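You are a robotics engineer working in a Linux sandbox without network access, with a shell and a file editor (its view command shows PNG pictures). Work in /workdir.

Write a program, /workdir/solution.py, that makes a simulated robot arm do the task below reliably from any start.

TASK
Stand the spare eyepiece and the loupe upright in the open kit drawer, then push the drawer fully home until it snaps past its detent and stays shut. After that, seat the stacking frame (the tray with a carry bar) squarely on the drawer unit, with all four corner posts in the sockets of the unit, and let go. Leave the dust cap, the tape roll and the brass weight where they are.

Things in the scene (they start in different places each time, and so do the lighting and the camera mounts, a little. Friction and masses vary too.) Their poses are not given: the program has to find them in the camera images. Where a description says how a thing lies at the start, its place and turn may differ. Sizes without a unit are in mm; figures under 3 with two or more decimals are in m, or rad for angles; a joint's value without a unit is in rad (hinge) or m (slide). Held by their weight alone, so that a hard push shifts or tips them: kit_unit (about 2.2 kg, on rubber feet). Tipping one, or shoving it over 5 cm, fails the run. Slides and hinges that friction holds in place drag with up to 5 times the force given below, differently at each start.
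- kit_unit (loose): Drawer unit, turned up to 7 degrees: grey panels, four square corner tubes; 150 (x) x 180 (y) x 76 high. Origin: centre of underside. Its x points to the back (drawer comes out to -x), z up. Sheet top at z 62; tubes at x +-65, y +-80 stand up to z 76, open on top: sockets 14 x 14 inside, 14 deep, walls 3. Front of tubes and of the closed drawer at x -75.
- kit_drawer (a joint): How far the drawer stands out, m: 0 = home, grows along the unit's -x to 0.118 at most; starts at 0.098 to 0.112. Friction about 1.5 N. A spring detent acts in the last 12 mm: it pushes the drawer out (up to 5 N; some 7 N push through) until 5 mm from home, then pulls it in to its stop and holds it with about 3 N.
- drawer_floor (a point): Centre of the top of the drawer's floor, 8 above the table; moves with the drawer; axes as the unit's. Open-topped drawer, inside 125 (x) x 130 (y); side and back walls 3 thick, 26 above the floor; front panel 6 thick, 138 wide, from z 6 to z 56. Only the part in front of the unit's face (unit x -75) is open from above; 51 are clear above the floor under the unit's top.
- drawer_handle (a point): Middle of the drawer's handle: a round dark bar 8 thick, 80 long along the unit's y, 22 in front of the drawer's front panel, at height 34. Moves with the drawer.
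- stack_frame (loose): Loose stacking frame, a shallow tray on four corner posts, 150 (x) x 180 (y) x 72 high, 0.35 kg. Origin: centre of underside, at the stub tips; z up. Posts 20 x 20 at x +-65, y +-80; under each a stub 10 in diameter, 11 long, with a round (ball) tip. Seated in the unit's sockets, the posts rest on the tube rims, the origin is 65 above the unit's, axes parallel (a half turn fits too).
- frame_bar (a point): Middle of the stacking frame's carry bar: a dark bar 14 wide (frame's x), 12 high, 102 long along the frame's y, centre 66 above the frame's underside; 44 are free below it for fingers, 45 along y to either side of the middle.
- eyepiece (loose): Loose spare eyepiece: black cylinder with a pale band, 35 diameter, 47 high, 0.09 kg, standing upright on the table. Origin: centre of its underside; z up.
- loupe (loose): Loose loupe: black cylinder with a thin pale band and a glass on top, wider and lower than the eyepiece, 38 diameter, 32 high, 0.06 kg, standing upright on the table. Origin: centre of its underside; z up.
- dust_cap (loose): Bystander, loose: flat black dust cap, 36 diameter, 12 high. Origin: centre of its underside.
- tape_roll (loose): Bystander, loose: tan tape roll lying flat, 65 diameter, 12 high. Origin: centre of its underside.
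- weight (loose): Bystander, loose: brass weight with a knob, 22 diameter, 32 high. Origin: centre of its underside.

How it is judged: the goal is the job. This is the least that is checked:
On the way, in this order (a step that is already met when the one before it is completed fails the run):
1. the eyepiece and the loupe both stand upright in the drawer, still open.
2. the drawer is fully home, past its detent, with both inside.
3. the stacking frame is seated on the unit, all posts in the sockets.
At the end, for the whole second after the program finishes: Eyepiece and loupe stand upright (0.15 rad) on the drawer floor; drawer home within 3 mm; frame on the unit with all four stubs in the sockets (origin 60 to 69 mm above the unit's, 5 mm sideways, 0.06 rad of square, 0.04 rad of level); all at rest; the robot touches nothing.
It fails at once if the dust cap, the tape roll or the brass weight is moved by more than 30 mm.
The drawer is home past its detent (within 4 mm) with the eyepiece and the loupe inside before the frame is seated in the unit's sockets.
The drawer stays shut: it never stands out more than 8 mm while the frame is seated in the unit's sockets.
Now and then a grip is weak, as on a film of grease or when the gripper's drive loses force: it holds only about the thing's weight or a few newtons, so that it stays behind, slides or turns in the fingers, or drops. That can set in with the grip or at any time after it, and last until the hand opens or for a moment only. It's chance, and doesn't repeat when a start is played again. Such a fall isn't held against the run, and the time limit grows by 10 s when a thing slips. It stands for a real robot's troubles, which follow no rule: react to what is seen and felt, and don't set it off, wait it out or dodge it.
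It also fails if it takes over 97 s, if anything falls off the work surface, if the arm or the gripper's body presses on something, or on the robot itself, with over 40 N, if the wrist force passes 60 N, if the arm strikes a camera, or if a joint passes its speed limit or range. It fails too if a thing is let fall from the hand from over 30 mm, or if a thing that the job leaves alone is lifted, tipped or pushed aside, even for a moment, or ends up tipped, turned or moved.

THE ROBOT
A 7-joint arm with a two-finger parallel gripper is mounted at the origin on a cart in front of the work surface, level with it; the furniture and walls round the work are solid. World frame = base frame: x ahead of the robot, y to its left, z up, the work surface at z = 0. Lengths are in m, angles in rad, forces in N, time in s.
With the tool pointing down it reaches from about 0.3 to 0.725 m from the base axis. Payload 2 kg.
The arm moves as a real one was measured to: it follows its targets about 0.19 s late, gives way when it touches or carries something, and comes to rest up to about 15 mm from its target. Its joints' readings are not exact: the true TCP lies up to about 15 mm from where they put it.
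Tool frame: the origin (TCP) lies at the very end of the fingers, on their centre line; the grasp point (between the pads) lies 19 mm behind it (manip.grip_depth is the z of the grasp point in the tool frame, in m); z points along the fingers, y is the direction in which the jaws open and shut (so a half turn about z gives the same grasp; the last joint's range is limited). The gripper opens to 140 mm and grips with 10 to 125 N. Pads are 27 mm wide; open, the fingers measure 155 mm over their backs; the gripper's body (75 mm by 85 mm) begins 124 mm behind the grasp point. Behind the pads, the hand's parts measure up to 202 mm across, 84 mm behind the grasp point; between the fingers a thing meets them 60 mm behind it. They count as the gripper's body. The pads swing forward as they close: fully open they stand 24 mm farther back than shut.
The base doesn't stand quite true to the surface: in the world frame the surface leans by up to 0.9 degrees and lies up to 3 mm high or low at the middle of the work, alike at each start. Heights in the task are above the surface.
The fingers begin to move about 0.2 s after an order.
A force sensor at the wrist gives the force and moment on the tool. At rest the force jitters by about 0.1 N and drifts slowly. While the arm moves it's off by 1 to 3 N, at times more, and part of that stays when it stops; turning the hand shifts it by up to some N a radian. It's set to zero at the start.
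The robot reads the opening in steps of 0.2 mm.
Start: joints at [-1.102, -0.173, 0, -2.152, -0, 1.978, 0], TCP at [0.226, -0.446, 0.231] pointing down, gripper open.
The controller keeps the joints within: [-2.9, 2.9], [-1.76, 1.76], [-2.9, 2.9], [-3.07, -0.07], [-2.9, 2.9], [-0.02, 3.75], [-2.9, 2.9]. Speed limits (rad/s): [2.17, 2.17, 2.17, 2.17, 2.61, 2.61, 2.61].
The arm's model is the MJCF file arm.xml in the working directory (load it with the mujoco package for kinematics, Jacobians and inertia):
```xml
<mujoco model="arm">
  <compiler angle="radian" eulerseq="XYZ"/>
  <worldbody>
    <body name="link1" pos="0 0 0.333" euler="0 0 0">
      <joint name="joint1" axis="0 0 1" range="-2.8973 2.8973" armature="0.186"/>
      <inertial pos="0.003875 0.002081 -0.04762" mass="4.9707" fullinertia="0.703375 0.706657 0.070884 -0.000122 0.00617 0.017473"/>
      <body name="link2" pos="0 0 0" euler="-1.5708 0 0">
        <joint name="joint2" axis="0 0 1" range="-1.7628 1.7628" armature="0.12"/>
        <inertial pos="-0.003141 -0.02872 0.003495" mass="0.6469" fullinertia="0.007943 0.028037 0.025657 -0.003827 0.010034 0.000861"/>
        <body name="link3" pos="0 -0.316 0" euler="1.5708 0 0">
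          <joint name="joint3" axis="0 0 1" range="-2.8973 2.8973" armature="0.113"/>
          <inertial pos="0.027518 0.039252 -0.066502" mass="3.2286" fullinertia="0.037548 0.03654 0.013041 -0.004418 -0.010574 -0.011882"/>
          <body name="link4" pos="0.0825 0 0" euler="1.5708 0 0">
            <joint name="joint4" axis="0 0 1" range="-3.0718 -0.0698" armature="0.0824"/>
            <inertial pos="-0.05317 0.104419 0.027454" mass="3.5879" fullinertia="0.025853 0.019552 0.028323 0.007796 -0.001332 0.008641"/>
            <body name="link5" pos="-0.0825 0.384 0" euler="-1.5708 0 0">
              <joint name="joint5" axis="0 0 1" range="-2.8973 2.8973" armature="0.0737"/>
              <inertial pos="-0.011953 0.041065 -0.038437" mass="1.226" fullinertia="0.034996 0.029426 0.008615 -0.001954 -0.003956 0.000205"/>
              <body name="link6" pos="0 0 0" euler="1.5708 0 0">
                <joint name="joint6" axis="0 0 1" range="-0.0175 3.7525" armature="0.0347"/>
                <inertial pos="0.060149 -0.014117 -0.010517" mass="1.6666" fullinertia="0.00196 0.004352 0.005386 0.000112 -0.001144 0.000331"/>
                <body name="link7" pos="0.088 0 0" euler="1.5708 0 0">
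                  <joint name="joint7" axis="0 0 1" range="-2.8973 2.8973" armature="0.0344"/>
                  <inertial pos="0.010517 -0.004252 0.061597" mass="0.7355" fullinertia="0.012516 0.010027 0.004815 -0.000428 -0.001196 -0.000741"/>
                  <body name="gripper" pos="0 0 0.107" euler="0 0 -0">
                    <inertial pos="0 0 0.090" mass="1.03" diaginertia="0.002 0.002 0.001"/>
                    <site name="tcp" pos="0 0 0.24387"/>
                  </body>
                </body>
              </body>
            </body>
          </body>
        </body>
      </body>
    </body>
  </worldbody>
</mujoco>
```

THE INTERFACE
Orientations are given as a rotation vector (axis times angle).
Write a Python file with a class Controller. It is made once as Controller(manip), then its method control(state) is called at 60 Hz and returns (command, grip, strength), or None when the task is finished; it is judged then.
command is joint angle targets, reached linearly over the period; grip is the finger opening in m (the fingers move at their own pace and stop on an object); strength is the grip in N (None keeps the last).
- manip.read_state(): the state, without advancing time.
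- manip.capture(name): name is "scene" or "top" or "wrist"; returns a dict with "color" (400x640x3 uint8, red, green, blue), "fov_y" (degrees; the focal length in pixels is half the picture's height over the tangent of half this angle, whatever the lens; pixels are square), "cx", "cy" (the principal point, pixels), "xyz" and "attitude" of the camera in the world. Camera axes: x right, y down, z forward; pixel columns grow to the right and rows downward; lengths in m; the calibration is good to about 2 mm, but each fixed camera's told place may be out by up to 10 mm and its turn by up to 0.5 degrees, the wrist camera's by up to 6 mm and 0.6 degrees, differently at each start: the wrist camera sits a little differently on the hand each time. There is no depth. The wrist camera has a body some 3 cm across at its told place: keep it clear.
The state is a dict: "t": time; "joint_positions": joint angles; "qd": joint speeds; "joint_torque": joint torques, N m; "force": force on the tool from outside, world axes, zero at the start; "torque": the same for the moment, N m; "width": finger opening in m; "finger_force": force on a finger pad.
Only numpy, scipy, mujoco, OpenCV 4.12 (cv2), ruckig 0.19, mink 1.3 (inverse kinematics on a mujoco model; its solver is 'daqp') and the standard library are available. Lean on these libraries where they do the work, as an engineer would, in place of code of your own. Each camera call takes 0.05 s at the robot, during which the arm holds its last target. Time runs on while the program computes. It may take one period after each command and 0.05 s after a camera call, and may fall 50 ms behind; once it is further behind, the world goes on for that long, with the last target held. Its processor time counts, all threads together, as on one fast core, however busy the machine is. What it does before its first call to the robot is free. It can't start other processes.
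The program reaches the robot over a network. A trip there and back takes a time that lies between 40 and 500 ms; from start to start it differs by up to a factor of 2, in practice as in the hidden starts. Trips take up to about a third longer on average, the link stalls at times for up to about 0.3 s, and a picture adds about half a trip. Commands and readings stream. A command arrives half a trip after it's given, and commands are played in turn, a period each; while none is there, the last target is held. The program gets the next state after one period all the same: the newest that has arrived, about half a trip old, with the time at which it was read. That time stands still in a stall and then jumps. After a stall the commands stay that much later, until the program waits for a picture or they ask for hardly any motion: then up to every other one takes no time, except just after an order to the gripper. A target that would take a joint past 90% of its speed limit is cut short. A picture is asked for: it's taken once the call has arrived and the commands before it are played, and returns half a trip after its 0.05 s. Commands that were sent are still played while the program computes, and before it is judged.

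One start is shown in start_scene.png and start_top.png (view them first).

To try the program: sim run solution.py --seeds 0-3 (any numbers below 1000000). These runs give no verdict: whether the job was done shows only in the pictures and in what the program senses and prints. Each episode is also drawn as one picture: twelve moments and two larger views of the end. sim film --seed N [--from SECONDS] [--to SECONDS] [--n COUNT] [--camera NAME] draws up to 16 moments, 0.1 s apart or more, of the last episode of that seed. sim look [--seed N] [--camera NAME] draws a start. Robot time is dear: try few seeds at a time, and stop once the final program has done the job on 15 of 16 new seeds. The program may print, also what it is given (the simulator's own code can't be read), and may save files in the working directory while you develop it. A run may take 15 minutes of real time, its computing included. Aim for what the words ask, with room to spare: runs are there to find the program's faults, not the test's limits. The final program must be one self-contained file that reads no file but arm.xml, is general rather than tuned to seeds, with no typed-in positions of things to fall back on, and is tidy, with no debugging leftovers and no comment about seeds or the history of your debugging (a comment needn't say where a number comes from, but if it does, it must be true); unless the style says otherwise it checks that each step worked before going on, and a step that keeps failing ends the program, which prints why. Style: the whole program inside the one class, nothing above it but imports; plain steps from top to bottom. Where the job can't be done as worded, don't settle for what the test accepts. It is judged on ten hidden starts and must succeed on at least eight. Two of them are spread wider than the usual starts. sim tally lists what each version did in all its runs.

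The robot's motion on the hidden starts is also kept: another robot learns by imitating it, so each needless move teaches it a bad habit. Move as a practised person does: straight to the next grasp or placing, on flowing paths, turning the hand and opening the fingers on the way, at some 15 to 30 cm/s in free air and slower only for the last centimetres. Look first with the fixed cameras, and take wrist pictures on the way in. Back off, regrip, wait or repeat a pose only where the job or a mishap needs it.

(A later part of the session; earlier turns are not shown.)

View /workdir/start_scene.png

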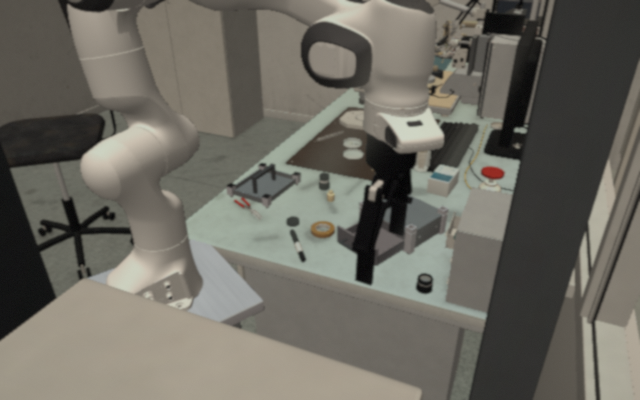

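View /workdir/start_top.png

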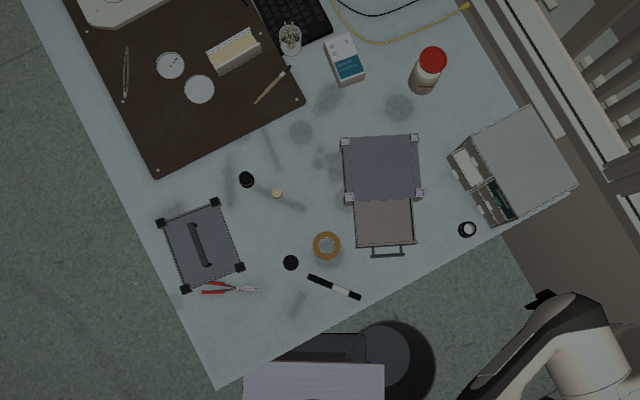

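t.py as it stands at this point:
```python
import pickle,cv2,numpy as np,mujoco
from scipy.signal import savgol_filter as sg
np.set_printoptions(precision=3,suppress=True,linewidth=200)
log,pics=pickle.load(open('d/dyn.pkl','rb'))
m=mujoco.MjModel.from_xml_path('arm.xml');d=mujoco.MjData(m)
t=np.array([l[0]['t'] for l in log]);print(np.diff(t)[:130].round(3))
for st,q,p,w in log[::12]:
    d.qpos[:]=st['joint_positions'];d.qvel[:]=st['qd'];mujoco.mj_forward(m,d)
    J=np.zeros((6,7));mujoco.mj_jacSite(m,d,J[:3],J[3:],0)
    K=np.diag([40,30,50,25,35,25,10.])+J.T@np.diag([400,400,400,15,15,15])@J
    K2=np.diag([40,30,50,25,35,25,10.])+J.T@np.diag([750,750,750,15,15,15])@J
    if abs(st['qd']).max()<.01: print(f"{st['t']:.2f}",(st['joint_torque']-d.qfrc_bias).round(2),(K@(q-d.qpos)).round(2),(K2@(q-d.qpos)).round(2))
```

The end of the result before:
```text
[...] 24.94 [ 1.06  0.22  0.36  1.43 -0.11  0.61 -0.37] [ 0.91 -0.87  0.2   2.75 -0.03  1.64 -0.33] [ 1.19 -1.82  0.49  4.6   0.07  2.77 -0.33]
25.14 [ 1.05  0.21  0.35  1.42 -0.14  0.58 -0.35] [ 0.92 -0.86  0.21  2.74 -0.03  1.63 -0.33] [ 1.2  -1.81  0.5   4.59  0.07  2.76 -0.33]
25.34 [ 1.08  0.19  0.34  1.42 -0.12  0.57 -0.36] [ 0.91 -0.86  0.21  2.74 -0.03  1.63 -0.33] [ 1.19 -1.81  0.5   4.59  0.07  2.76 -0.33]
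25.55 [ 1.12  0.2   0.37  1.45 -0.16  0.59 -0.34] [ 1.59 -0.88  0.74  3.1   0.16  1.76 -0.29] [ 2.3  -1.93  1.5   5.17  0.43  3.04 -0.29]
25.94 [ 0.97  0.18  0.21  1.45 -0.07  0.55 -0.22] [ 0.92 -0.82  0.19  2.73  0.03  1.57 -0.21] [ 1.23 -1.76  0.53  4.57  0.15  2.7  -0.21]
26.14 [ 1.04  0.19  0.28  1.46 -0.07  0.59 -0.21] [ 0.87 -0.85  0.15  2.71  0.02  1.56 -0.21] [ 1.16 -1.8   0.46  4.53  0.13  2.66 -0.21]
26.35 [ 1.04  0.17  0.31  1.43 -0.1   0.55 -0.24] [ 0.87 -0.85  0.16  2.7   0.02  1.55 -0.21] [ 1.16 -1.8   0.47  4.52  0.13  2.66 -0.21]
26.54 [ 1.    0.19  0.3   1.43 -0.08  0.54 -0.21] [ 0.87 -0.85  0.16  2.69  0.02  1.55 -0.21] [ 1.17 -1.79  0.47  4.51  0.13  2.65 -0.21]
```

```bash
cd /workdir; cat > t.py <<'E'
import pickle,cv2,numpy as np,mujoco
np.set_printoptions(precision=3,suppress=True,linewidth=200)
log,pics=pickle.load(open('d/dyn.pkl','rb'))
m=mujoco.MjModel.from_xml_path('arm.xml');d=mujoco.MjData(m)
N=len(log)
for off in (0,.05,.1):
 for lag in (5,6,7,8,9):
  A=[];b=[]
  for i in range(30,N-400):
    st=log[i][0]
    if log[i][0]['t']-log[i-20][0]['t']>.4: continue
    q=log[i-lag][1]
    d.qpos[:]=st['joint_positions'];d.qvel[:]=0;mujoco.mj_forward(m,d)
    J=np.zeros((6,7));mujoco.mj_jac(m,d,J[:3],J[3:],d.xpos[8]+off*d.xmat[8].reshape(3,3)[:,2],8)
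    e=q-d.qpos;v=st['qd']
    A.append(np.c_[np.diag(e),J[:3].T@J[:3]@e,J[3:].T@J[3:]@e,-np.diag(v),-J[:3].T@J[:3]@v,-J[3:].T@J[3:]@v,np.eye(7)]);b.append(st['joint_torque']-d.qfrc_bias)
  A=np.vstack(A);b=np.hstack(b);x=np.linalg.lstsq(A,b,rcond=None)[0]
  print(off,lag,(A@x-b).std().round(3),x.round(1))
E
python t.py
```

```text
0 5 0.204 [ 13.1  26.2  74.7  18.7 -59.   25.4  11.3 232.7   4.9   3.7   6.   13.7   5.3  -3.6   4.4   2.2  31.8   0.9   0.4  -0.3   0.3   0.2   0.    0.    0. ]
0 6 0.185 [ 15.3  27.4  72.6  20.9 -57.2  25.7  11.9 264.4   6.7   3.9   6.4  12.1   5.7  -3.7   4.2   2.2  33.5   1.1   0.4  -0.3   0.3   0.1   0.    0.    0. ]
0 7 0.17 [ 18.   28.5  70.3  23.  -49.8  25.8  11.9 300.2   8.8   4.    6.7  10.    6.1  -3.7   3.8   2.1  34.7   1.3   0.4  -0.2   0.3   0.1   0.   -0.   -0. ]
0 8 0.164 [ 20.9  29.5  68.   24.5 -36.5  25.7  11.2 339.   11.2   4.1   7.    7.2   6.2  -3.7   3.4   1.8  35.2   1.5   0.3  -0.1   0.3  -0.    0.   -0.   -0. ]
0 9 0.171 [ 23.6  30.3  66.2  25.3 -18.1  25.4   9.8 378.2  13.5   4.    7.3   3.5   6.   -3.9   2.9   1.5  34.5   1.6   0.3   0.    0.2  -0.1   0.   -0.1  -0. ]
0.05 5 0.209 [ 14.7  30.1  74.6  17.3  66.   26.8  11.7 224.6   4.3   4.    6.5  11.5   5.1   1.3   4.4   2.3  30.6   0.7   0.4  -0.3   0.3   0.2   0.    0.    0. ]
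0.05 6 0.191 [ 16.9  31.9  72.4  19.5  64.1  27.2  12.4 255.2   6.    4.1   6.9  10.    5.6   1.2   4.1   2.3  32.2   0.9   0.4  -0.3   0.3   0.1   0.    0.    0. ]
0.05 7 0.177 [ 19.4  33.6  70.1  21.5  67.5  27.4  12.5 289.8   8.    4.2   7.3   8.    6.    1.    3.7   2.2  33.4   1.1   0.4  -0.2   0.3   0.   -0.   -0.    0. ]
0.05 8 0.171 [ 22.   35.2  67.9  23.1  76.6  27.4  11.9 327.3  10.2   4.2   7.6   5.2   6.1   0.8   3.2   1.9  33.8   1.3   0.3  -0.1   0.3  -0.   -0.   -0.   -0. ]
0.05 9 0.178 [ 24.3  36.7  66.1  24.   90.6  27.3  10.6 364.9  12.4   4.1   7.8   1.7   6.1   0.5   2.7   1.6  33.1   1.4   0.3   0.    0.3  -0.1  -0.   -0.1  -0. ]
0.1 5 0.222 [ 17.4  33.6  74.9  16.5 180.4  27.5  12.2 211.    3.4   4.5   7.    7.4   5.    5.5   4.3   2.4  28.5   0.5   0.4  -0.4   0.4   0.2  -0.    0.    0. ]
0.1 6 0.206 [ 19.6  35.9  72.9  18.7 174.8  28.   13.1 239.7   4.8   4.5   7.4   6.    5.5   5.3   4.    2.4  30.    0.7   0.4  -0.3   0.3   0.1  -0.   -0.    0. ]
0.1 7 0.195 [ 21.9  38.2  70.8  20.8 174.   28.3  13.4 272.1   6.5   4.6   7.8   4.    5.9   5.    3.5   2.3  31.1   0.9   0.4  -0.2   0.3   0.   -0.   -0.    0. ]
0.1 8 0.191 [ 24.1  40.3  68.7  22.5 178.3  28.4  13.1 306.9   8.4   4.5   8.1   1.4   6.2   4.6   3.    2.1  31.5   1.    0.3  -0.1   0.3  -0.   -0.   -0.1  -0. ]
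0.1 9 0.198 [ 25.7  42.4  67.1  23.5 187.   28.4  12.1 341.6  10.3   4.3   8.3  -2.    6.2   4.1   2.5   1.8  30.8   1.1   0.3   0.    0.3  -0.1  -0.   -0.1  -0. ]
```

```bash
cd /workdir; cat > plot.py <<'E'
import cv2,numpy as np
C=[(0,0,220),(0,150,0),(220,0,0),(0,0,0),(200,0,200),(0,160,200),(150,150,0)]
def panel(series,w=1500,h=200,title='',yl=None,dots=False):
    im=np.full((h,w,3),255,np.uint8)
    xs=np.hstack([s[0] for s in series]);ys=np.hstack([s[1] for s in series])
    x0,x1=xs.min(),xs.max();y0,y1=yl or (ys.min(),ys.max()+1e-9)
    X=lambda x:(np.array(x)-x0)/(x1-x0+1e-12)*(w-50)+45;Y=lambda y:h-12-(np.clip(y,y0,y1)-y0)/(y1-y0)*(h-24)
    for a,b,f in((x0,x1,0),(y0,y1,1)):
        s=10**np.floor(np.log10((b-a)/(8 if f==0 and w>800 else 3)+1e-12));s*=5 if (b-a)/s>(40 if f==0 and w>800 else 15) else 2 if (b-a)/s>(25 if f==0 and w>800 else 8) else 1
        for v in np.arange(np.ceil(a/s),b/s)*s:
            if f: cv2.line(im,(45,int(Y(v))),(w,int(Y(v))),(225,)*3);cv2.putText(im,f'{v:.3g}',(0,int(Y(v))),0,.35,(0,0,0))
            else: cv2.line(im,(int(X(v)),0),(int(X(v)),h),(225,)*3);cv2.putText(im,f'{v:.3g}',(int(X(v)),h-2),0,.35,(0,0,0))
    for s,c in zip(series,C):
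        P=np.c_[X(s[0]),Y(s[1])].astype(np.int32)
        if dots:
            for p in P: cv2.circle(im,tuple(p),1,c,-1)
        else: cv2.polylines(im,[P],False,c,1,cv2.LINE_AA)
    cv2.putText(im,title,(60,12),0,.45,(0,0,0));return im
E
cat > t.py <<'E'
import pickle,cv2,numpy as np,mujoco
from plot import *
from scipy.signal import savgol_filter as sg
np.set_printoptions(precision=3,suppress=True,linewidth=200)
log,pics=pickle.load(open('d/dyn.pkl','rb'))
m=mujoco.MjModel.from_xml_path('arm.xml');d=mujoco.MjData(m)
N=len(log);V=np.array([l[0]['qd'] for l in log]);A=sg(V,7,2,deriv=1,delta=1/60,axis=0)
r=[];r2=[]
for i in range(N):
    st=log[i][0];q=log[max(0,i-8)][1]
    d.qpos[:]=st['joint_positions'];d.qvel[:]=0;mujoco.mj_forward(m,d);g=d.qfrc_bias.copy()
    d.qvel[:]=V[i];mujoco.mj_forward(m,d);M=np.zeros(7);mujoco.mj_mulM(m,d,M,A[i])
    J=np.zeros((6,7));mujoco.mj_jacBody(m,d,J[:3],J[3:],8)
    K=np.diag([40,30,50,25,35,25,10.])+J.T@np.diag([400,400,400,15,15,15])@J
    D=np.diag([4,6,5,5,3,2,1.])+J.T@np.diag([37,37,37,2,2,2])@J
    r.append(K@(q-d.qpos)-D@V[i]-M);r2.append(st['joint_torque']-d.qfrc_bias-M)
r=np.array(r);r2=np.array(r2);t=np.arange(N)/60
cv2.imwrite('m.png',np.vstack([panel([(t,r[:,j]),(t,r2[:,j]),(t,V[:,j]*3)],title=str(j+1),yl=(-2.5,2.5)) for j in range(7)]))
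E
python t.py
```

View /workdir/m.png

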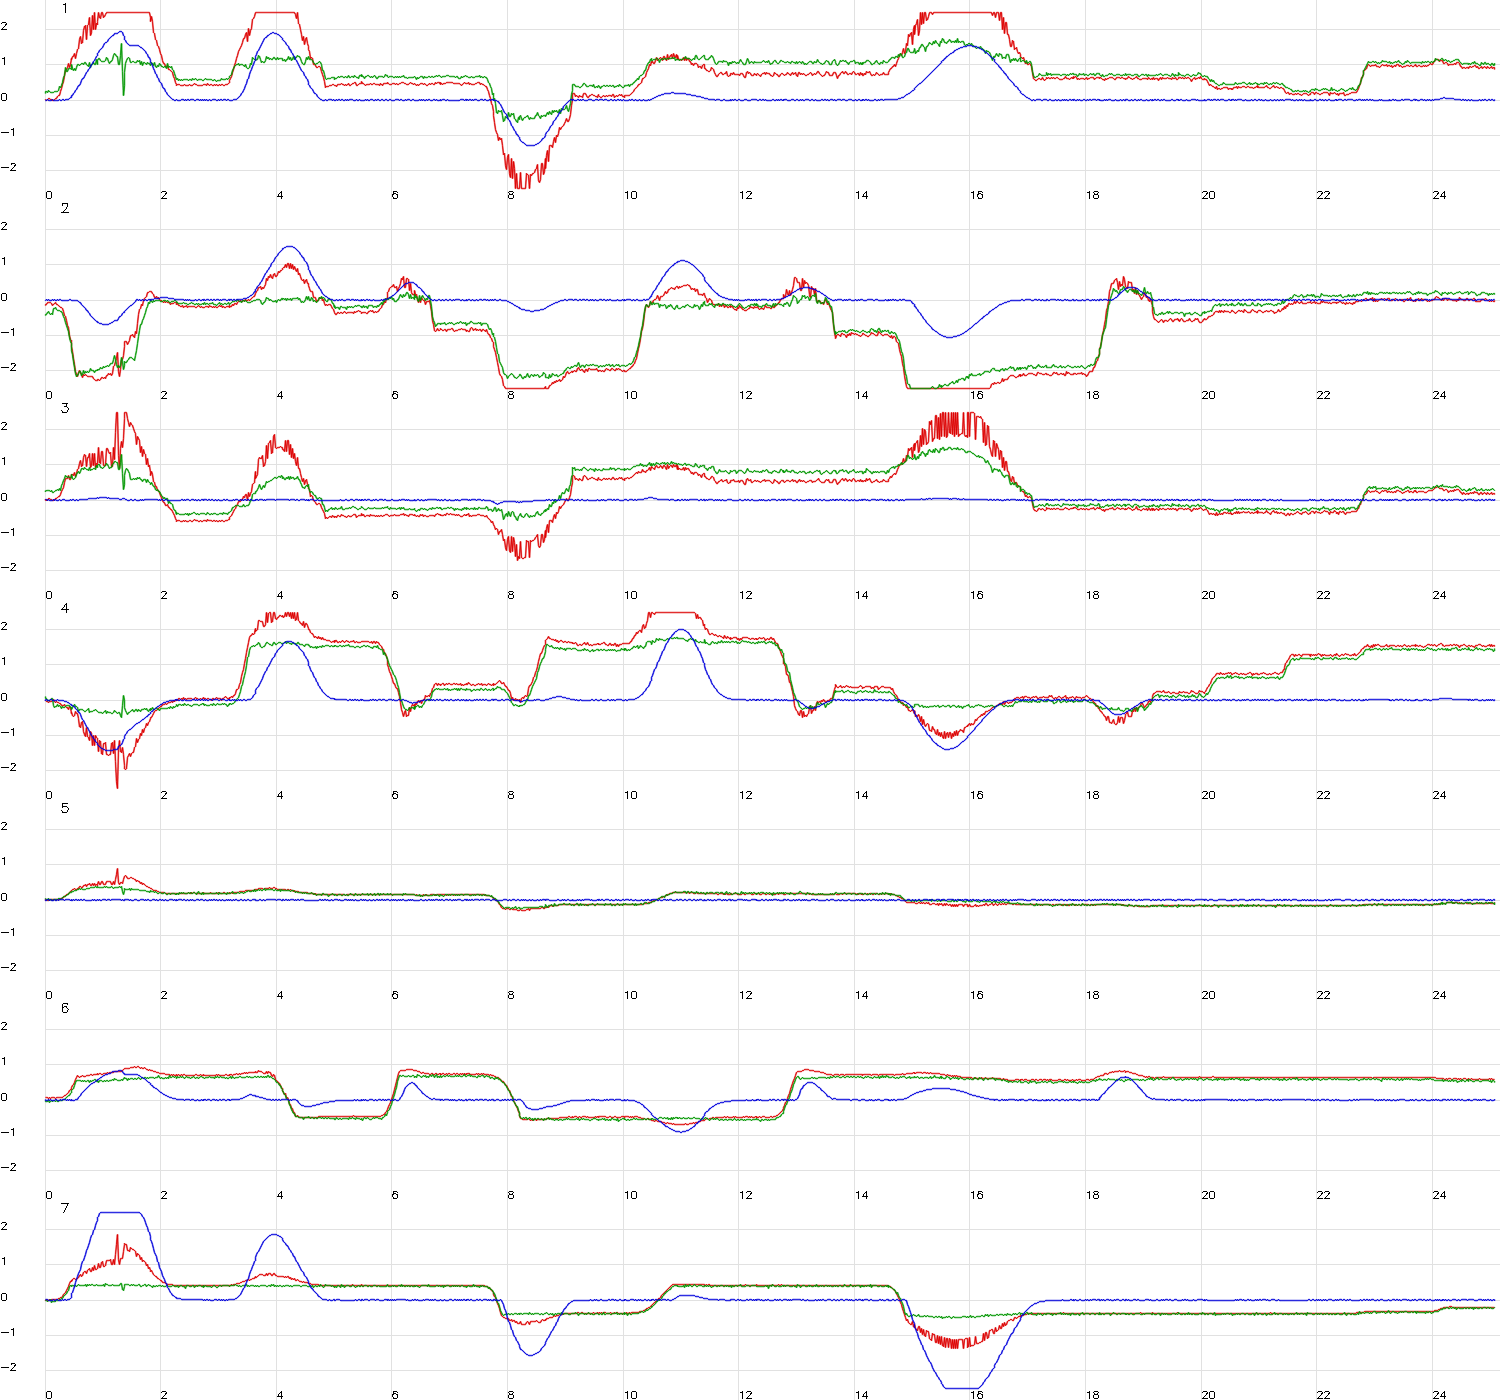

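```bash
cd /workdir; cat > t.py <<'E'
import pickle,cv2,numpy as np,mujoco
from plot import *
from scipy.signal import savgol_filter as sg
np.set_printoptions(precision=2,suppress=True,linewidth=200)
log,pics=pickle.load(open('d/dyn.pkl','rb'))
m=mujoco.MjModel.from_xml_path('arm.xml');d=mujoco.MjData(m)
N=len(log);V=np.array([l[0]['qd'] for l in log]);A=sg(V,7,2,deriv=1,delta=1/60,axis=0)
for lag in (8,9,10,11,12,13):
  r=[];r2=[];X=[]
  for i in range(N):
    st=log[i][0];q=log[max(0,i-lag)][1]
    d.qpos[:]=st['joint_positions'];d.qvel[:]=0;mujoco.mj_forward(m,d);g=d.qfrc_bias.copy()
    d.qvel[:]=V[i];mujoco.mj_forward(m,d);M=np.zeros(7);mujoco.mj_mulM(m,d,M,A[i])
    J=np.zeros((6,7));mujoco.mj_jacBody(m,d,J[:3],J[3:],8)
    K=np.diag([40,30,50,25,35,25,10.])+J.T@np.diag([400,400,400,15,15,15])@J
    D=np.diag([4,6,5,5,3,2,1.])+J.T@np.diag([37,37,37,2,2,2])@J
    r.append(K@(q-d.qpos)-D@V[i]-M);r2.append(st['joint_torque']-d.qfrc_bias-M);X.append(g)
  r=np.array(r);r2=np.array(r2);t=np.arange(N)/60;X=np.array(X)
  print(lag,(r-r2)[130:].std(0),(r-r2)[130:].mean(0))
  if lag==10:
    cv2.imwrite('m.png',np.vstack([panel([(t,r[:,j]),(t,r2[:,j]),(t,V[:,j]*3)],title=str(j+1),yl=(-2.8,2.5)) for j in range(7)]))
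    for j in range(7):
      k=(abs(V[:,j])>.008)&(t>2)
      if k.sum()>5:
        B=np.c_[np.sign(V[k,j]),np.ones(k.sum()),V[k,j]];x=np.linalg.lstsq(B,r[k,j],rcond=None)[0];print(j+1,x,(B@x-r[k,j]).std())
E
python t.py
```

View /workdir/m.png

```text
8 [0.68 0.3  0.33 0.31 0.03 0.06 0.18] [-0.01 -0.11 -0.09  0.14 -0.01  0.06 -0.02]
9 [0.3  0.22 0.17 0.16 0.02 0.06 0.08] [-0.14 -0.12 -0.19  0.12 -0.    0.05  0.01]
10 [0.4  0.19 0.45 0.16 0.03 0.06 0.06] [-0.26 -0.14 -0.28  0.09  0.    0.05  0.04]
1 [ 0.66  0.16 -0.63] 0.4864273971650279
2 [ 0.99 -1.25  1.54] 0.15556763042507596
3 [-0.73  0.02 38.73] 0.5112377951497581
4 [0.81 0.72 0.23] 0.22034914268890188
6 [0.58 0.09 0.7 ] 0.03841434359976068
7 [ 0.43  0.05 -0.1 ] 0.08274501254339652
11 [0.82 0.24 0.8  0.3  0.05 0.07 0.16] [-0.39 -0.15 -0.37  0.07  0.01  0.04  0.07]
12 [1.27 0.33 1.15 0.48 0.07 0.09 0.27] [-0.51 -0.17 -0.47  0.05  0.01  0.04  0.1 ]
13 [1.73 0.43 1.51 0.66 0.1  0.1  0.38] [-0.64 -0.18 -0.56  0.03  0.02  0.04  0.13]
```

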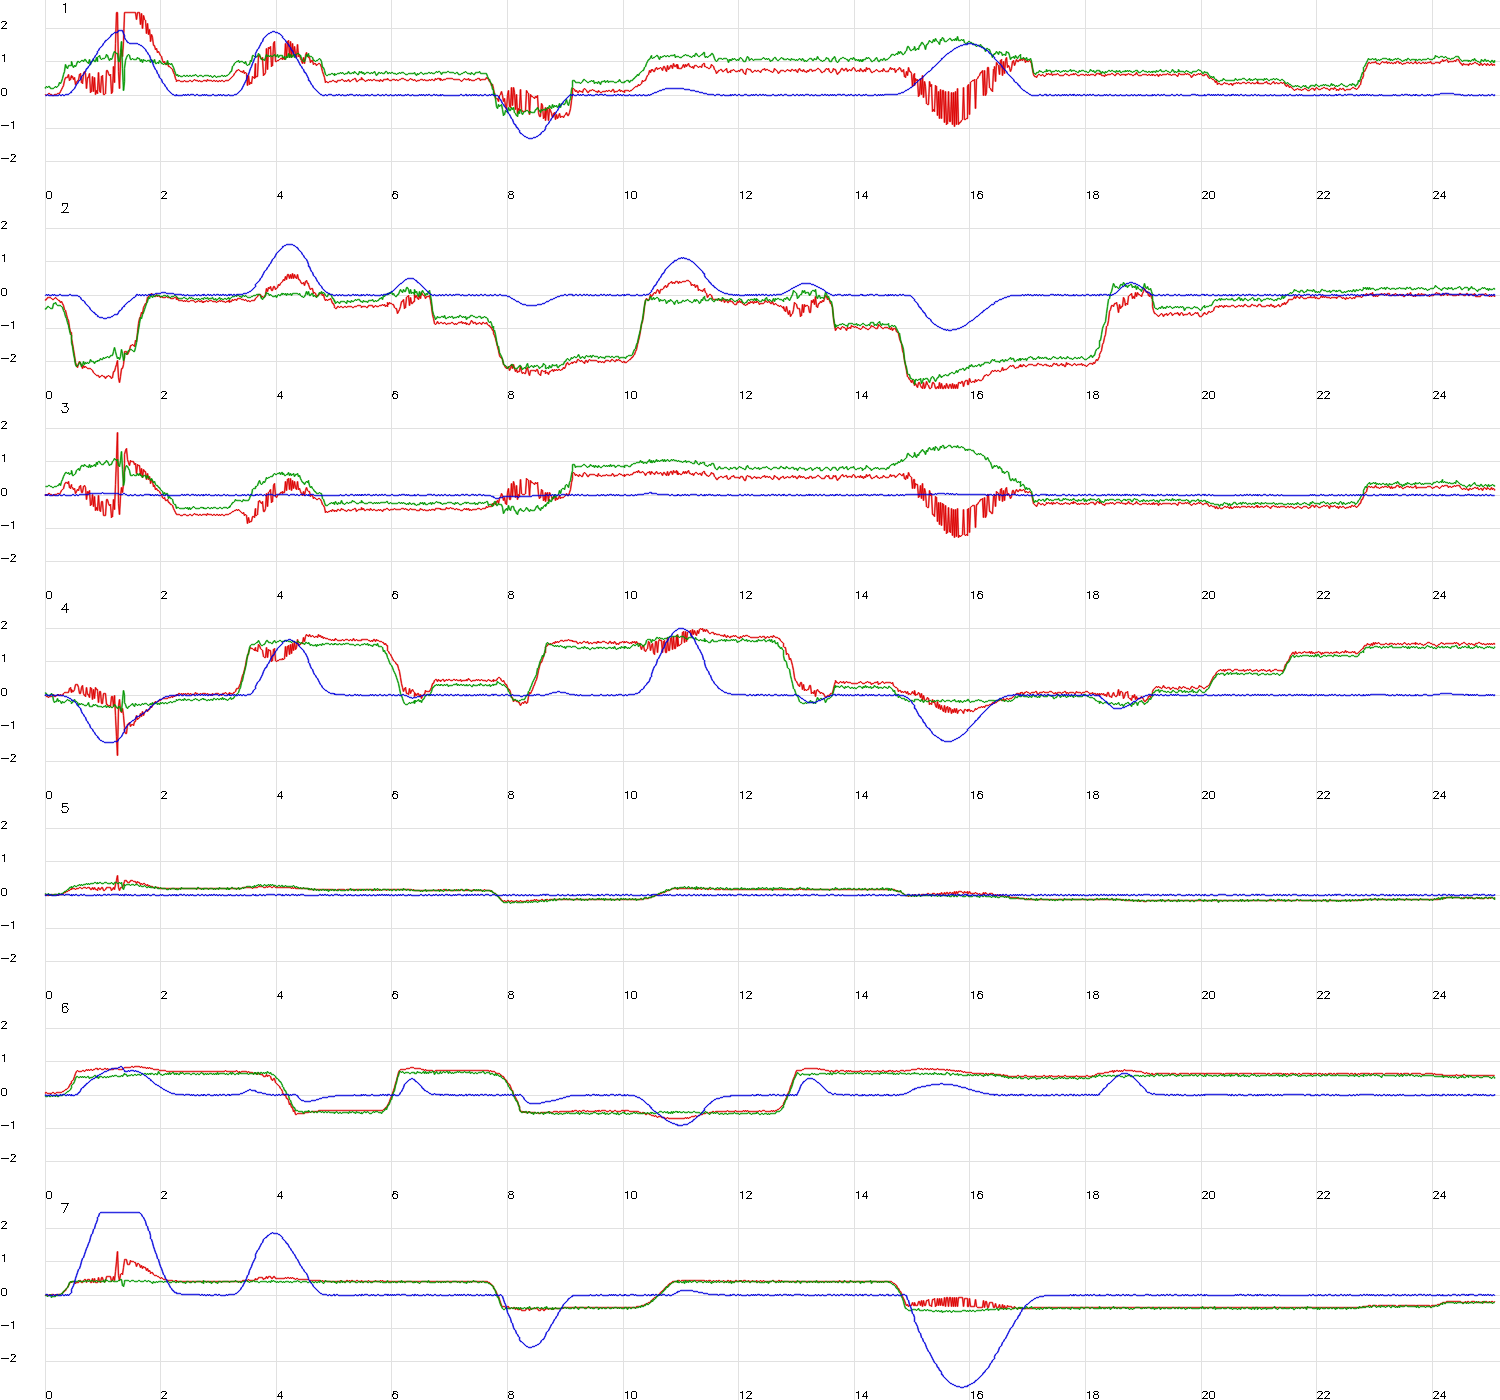

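```bash
cd /workdir; cat > t.py <<'E'
import pickle,cv2,numpy as np
log,pics=pickle.load(open('d/dyn.pkl','rb'))
def z(i,x,y,w,h,f,g=1):
    im=pics[i]['color'][y:y+h,x:x+w,::-1];im=(255*(im/255.)**g).astype(np.uint8)
    return cv2.resize(im,None,fx=f,fy=f,interpolation=cv2.INTER_NEAREST)
cv2.imwrite('m.png',np.vstack([z(5,220,110,400,260,4),z(2,400,70,240,150,4).repeat(1,0)[:, :960].copy().__class__ and np.hstack([z(2,400,70,200,260,4)[:600],z(7,380,110,200,150,4)])]))
cv2.imwrite('m2.png',np.vstack([z(9,150,100,260,240,4)[:,:1040],np.hstack([z(9,0,160,90,70,6,.6)[:,:520],z(7,0,205,90,70,6,.6)[:,:520]])]))
cv2.imwrite('m3.png',np.vstack([z(1,140,190,340,110,4,.6),z(2,140,190,340,110,4,.6),z(5,140,190,340,110,4,.6),z(7,140,190,340,110,4,.6)]))
E
python t.py
```

View /workdir/m.png

View /workdir/m2.png

View /workdir/m3.png

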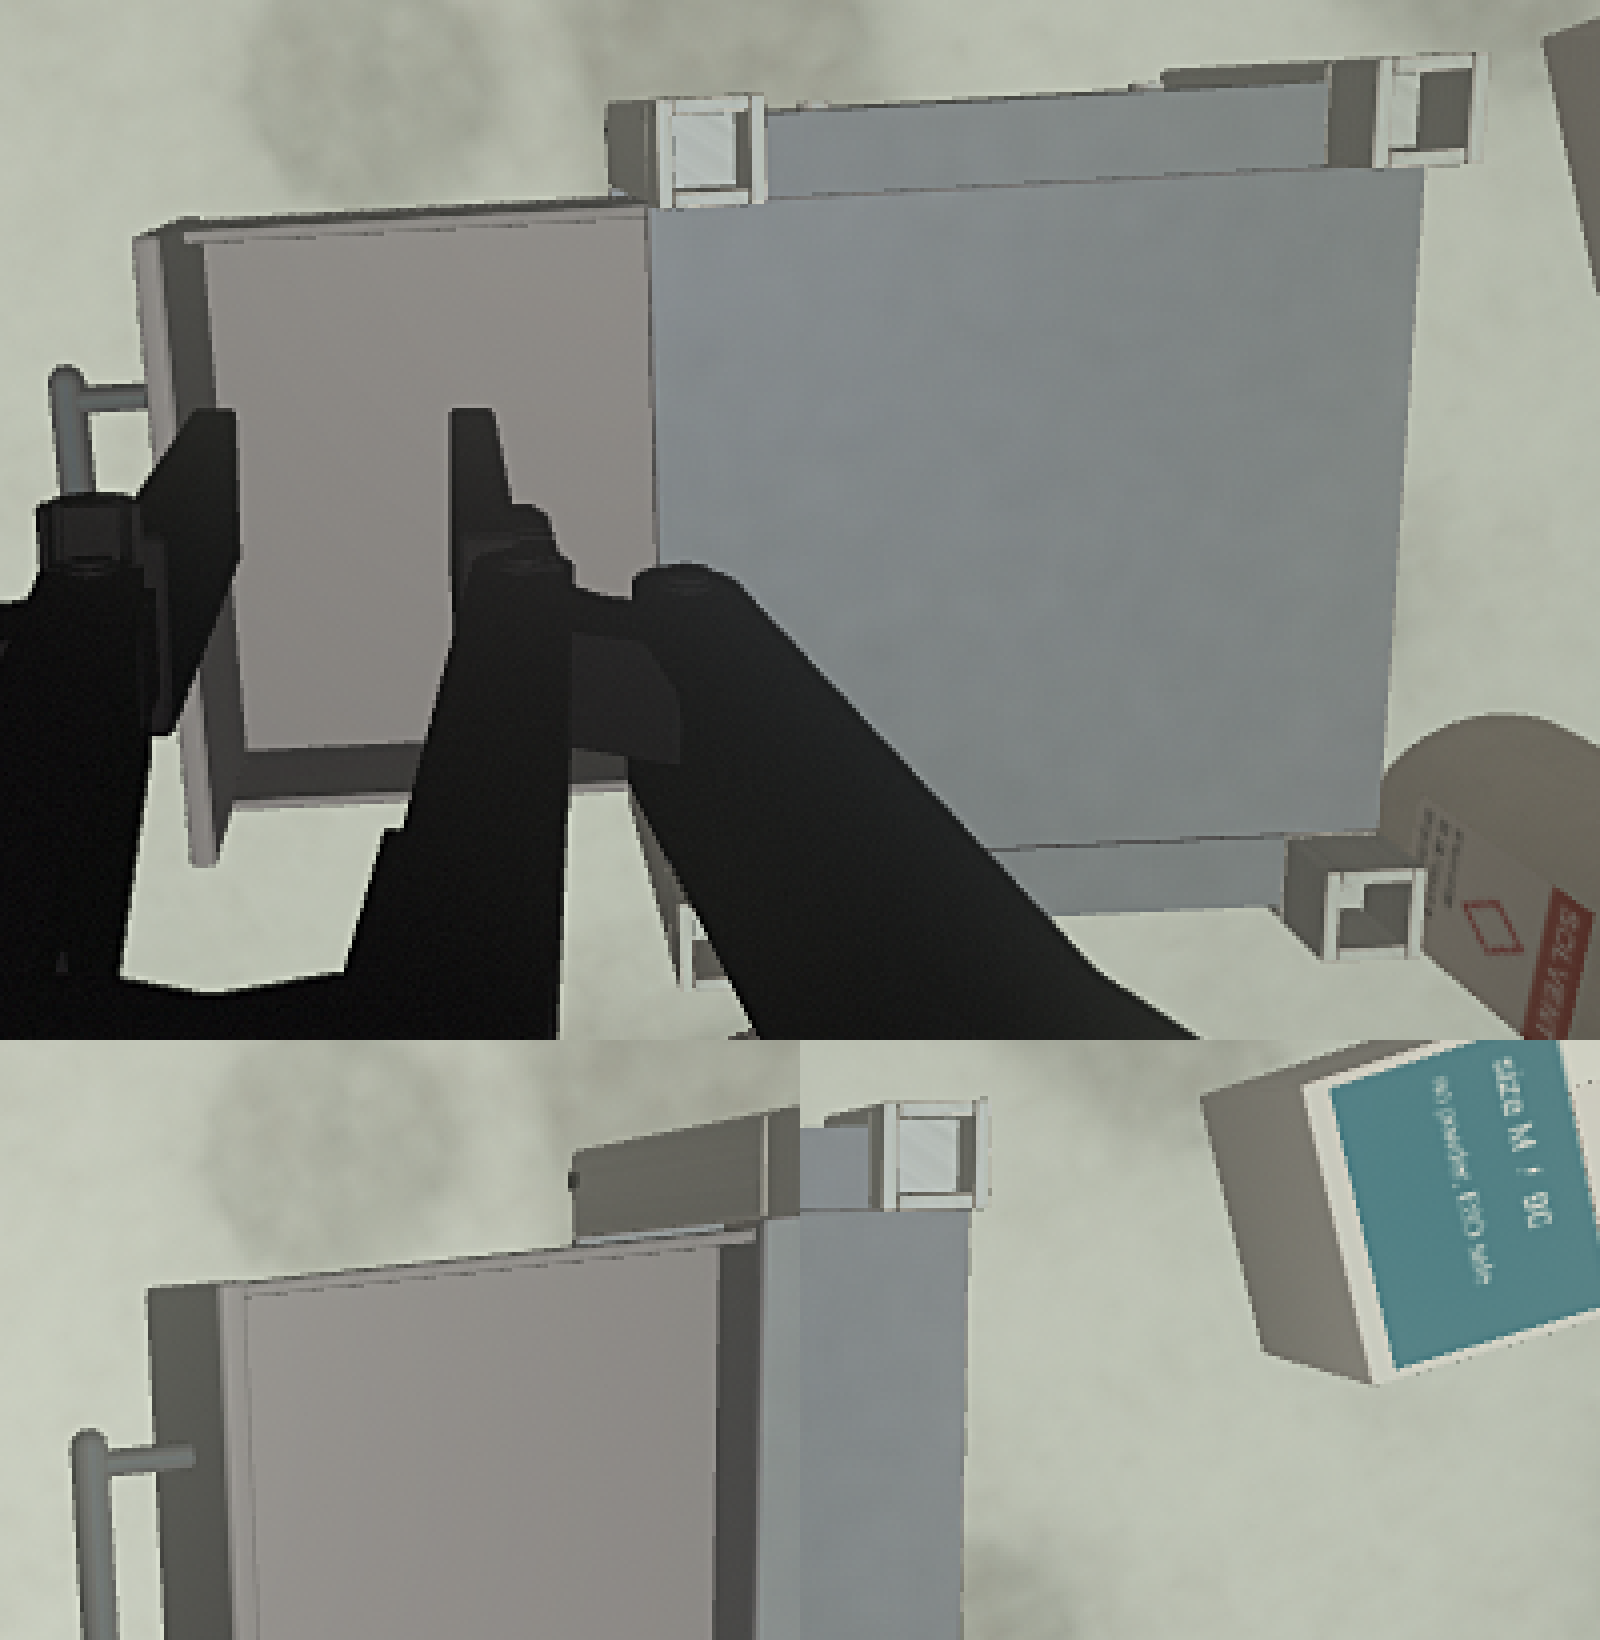

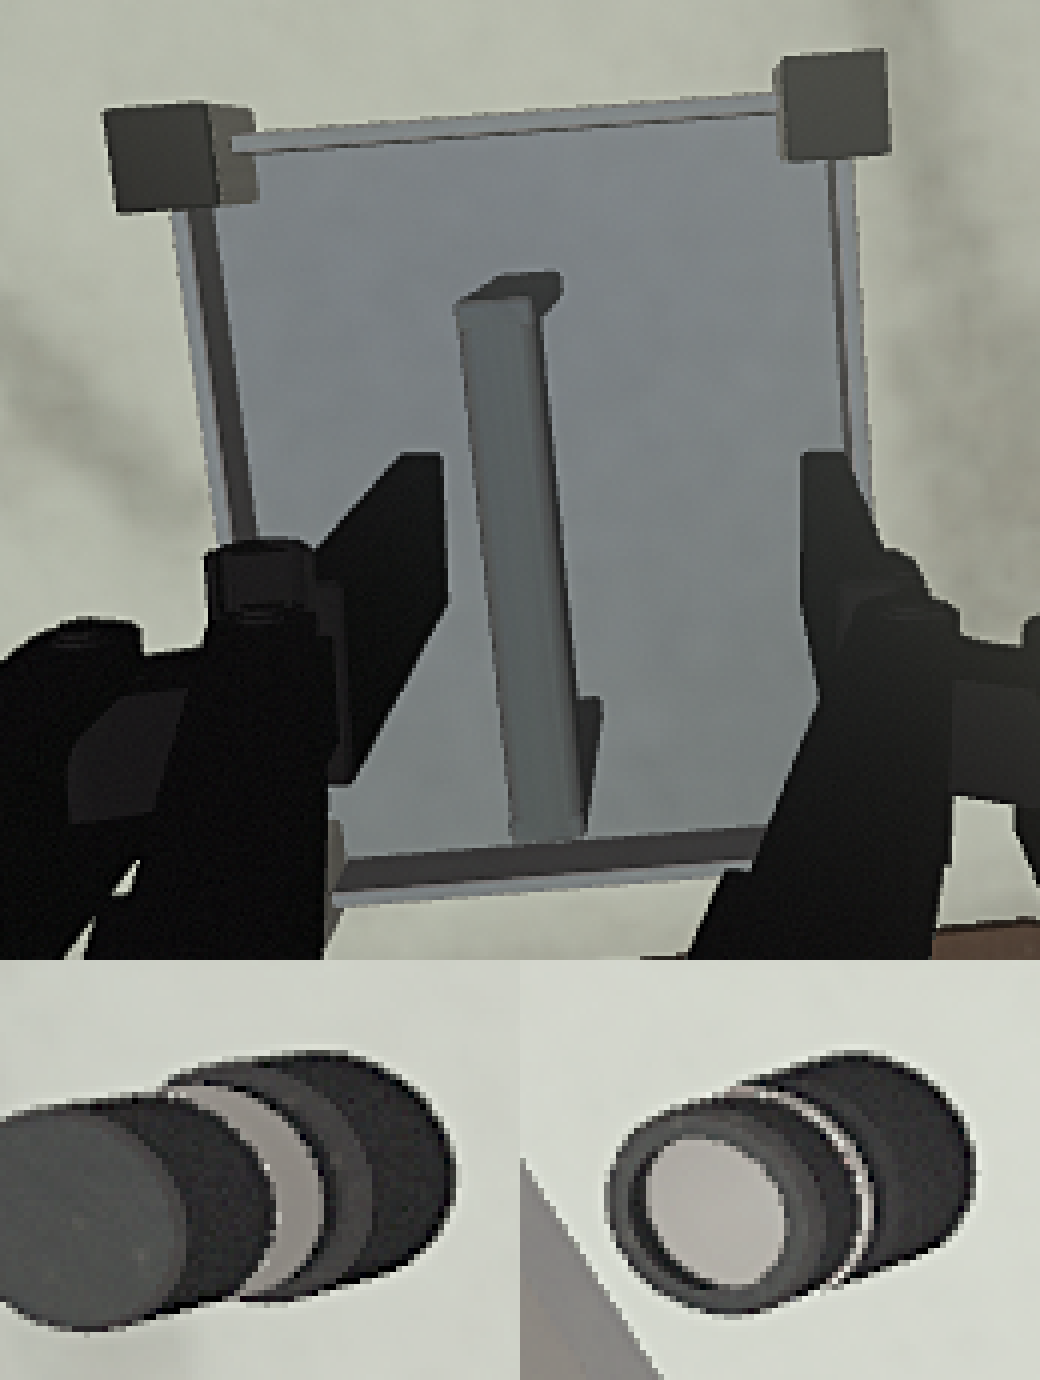

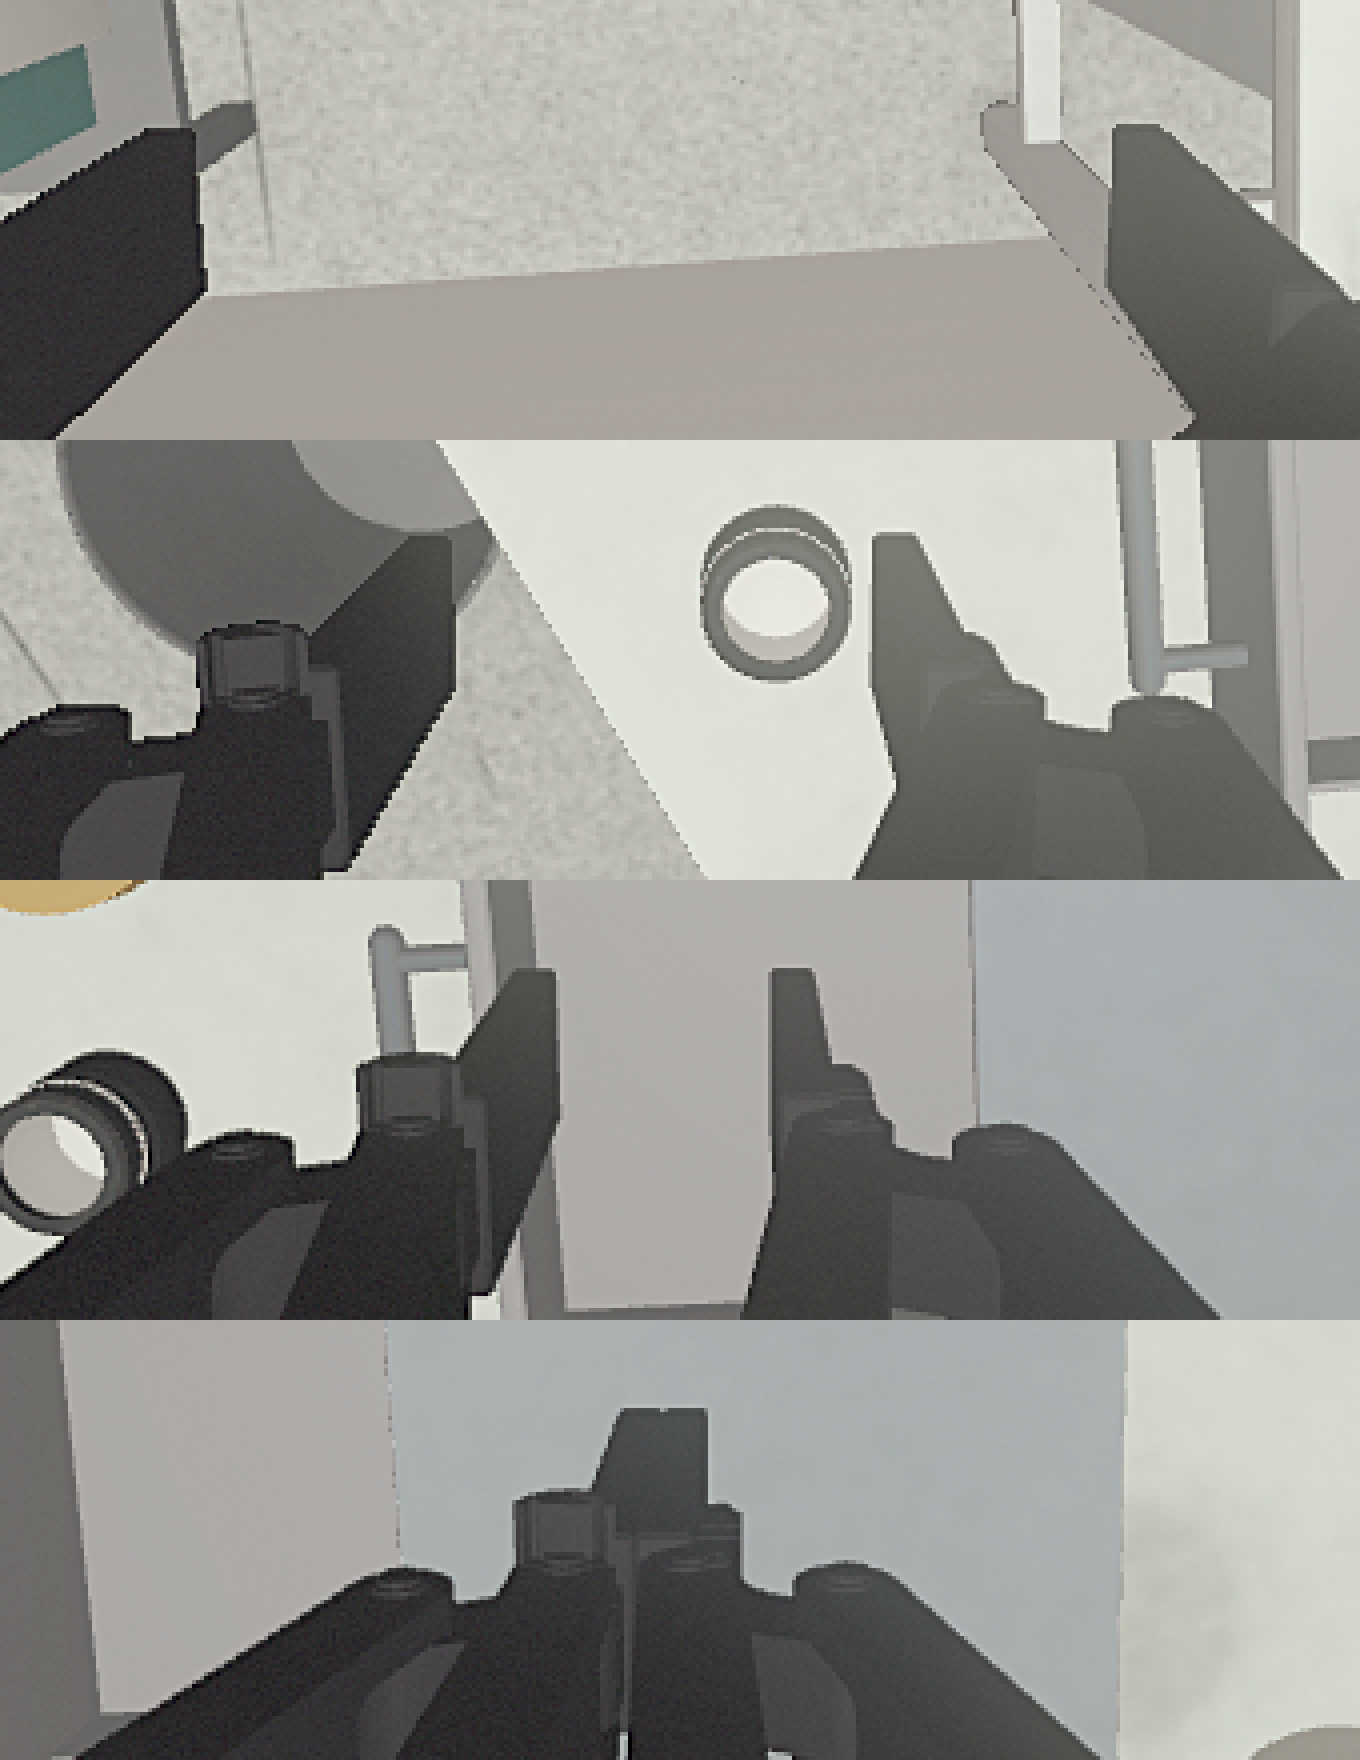

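```bash
cd /workdir; cat > t.py <<'E'
import pickle,cv2,numpy as np
from scipy.spatial.transform import Rotation as R
np.set_printoptions(precision=1,suppress=True,linewidth=200)
log,pics=pickle.load(open('d/dyn.pkl','rb'))
def ray(i,u,v):
    c=pics[i];f=200/np.tan(np.radians(c['fov_y']/2));return c['xyz'],R.from_rotvec(c['attitude']).apply([(u-c['cx'])/f,(v-c['cy'])/f,1])
def at(i,u,v,z):
    o,d=ray(i,u,v);return 1000*(o+d*(z-o[2])/d[2])
f=lambda x,y:(150+x/4-.5,100+y/4-.5)
for z in (.035,.04,.045,.05):
    P=[at(9,*f(*p),z) for p in [(104,109),(208,102),(219,207),(116,213),(781,57),(884,49),(891,154),(788,161)]]
    a=np.mean(P[:4],0);b=np.mean(P[4:],0);print(z,np.linalg.norm(a-b),np.linalg.norm(P[0]-P[1]),np.linalg.norm(P[4]-P[7]))
for z in (.065,.072,.08):print([at(9,*f(*p),z) for p in [(456,304),(533,298),(512,840),(580,836)]])
f=lambda x,y:(220+x/4-.5,110+y/4-.5)
for z in (.07,.076,.08):
  P=[at(5,*f(*p),z) for p in [(711,151),(1433,110),(1374,913)]];print(z,P,np.linalg.norm(P[0]-P[1]),np.linalg.norm(P[2]-P[1]))
# cabinet
cv2.imwrite('m.png',np.hstack([pics[1]['color'][...,::-1],pics[10]['color'][...,::-1]]))
E
python t.py
```

```text
0.035 136.87946296155283 21.064067713808306 20.587828184292274
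0.04 134.41792744236884 20.685267638660477 20.217592436415906
0.045 131.956391923185 20.306467563512605 19.847356688539488
0.05 129.494856404001 19.927667488364733 19.477120940663106
[array([483.3, 198.4,  65. ]), array([476.3, 210.9,  65. ]), array([577.7, 250.5,  65. ]), array([571.2, 262.4,  65. ])]
[array([482. , 199.2,  72. ]), array([475.2, 211.3,  72. ]), array([573.7, 249.8,  72. ]), array([567.4, 261.4,  72. ])]
[array([480.4, 200.1,  80. ]), array([473.9, 211.8,  80. ]), array([569.1, 249. ,  80. ]), array([563. , 260.3,  80. ])]
0.07 [array([599.3, -86. ,  70. ]), array([738.4, -69.1,  70. ]), array([ 763.1, -242.2,   70. ])] 140.16331357366838 174.82004780487864
0.076 [array([598. , -85.8,  76. ]), array([734. , -69.2,  76. ]), array([ 758.1, -238.4,   76. ])] 136.99053149515925 170.8627646863691
0.08 [array([597.1, -85.6,  80. ]), array([731. , -69.3,  80. ]), array([ 754.8, -235.8,   80. ])] 134.87534344281994 168.22457594069616
```

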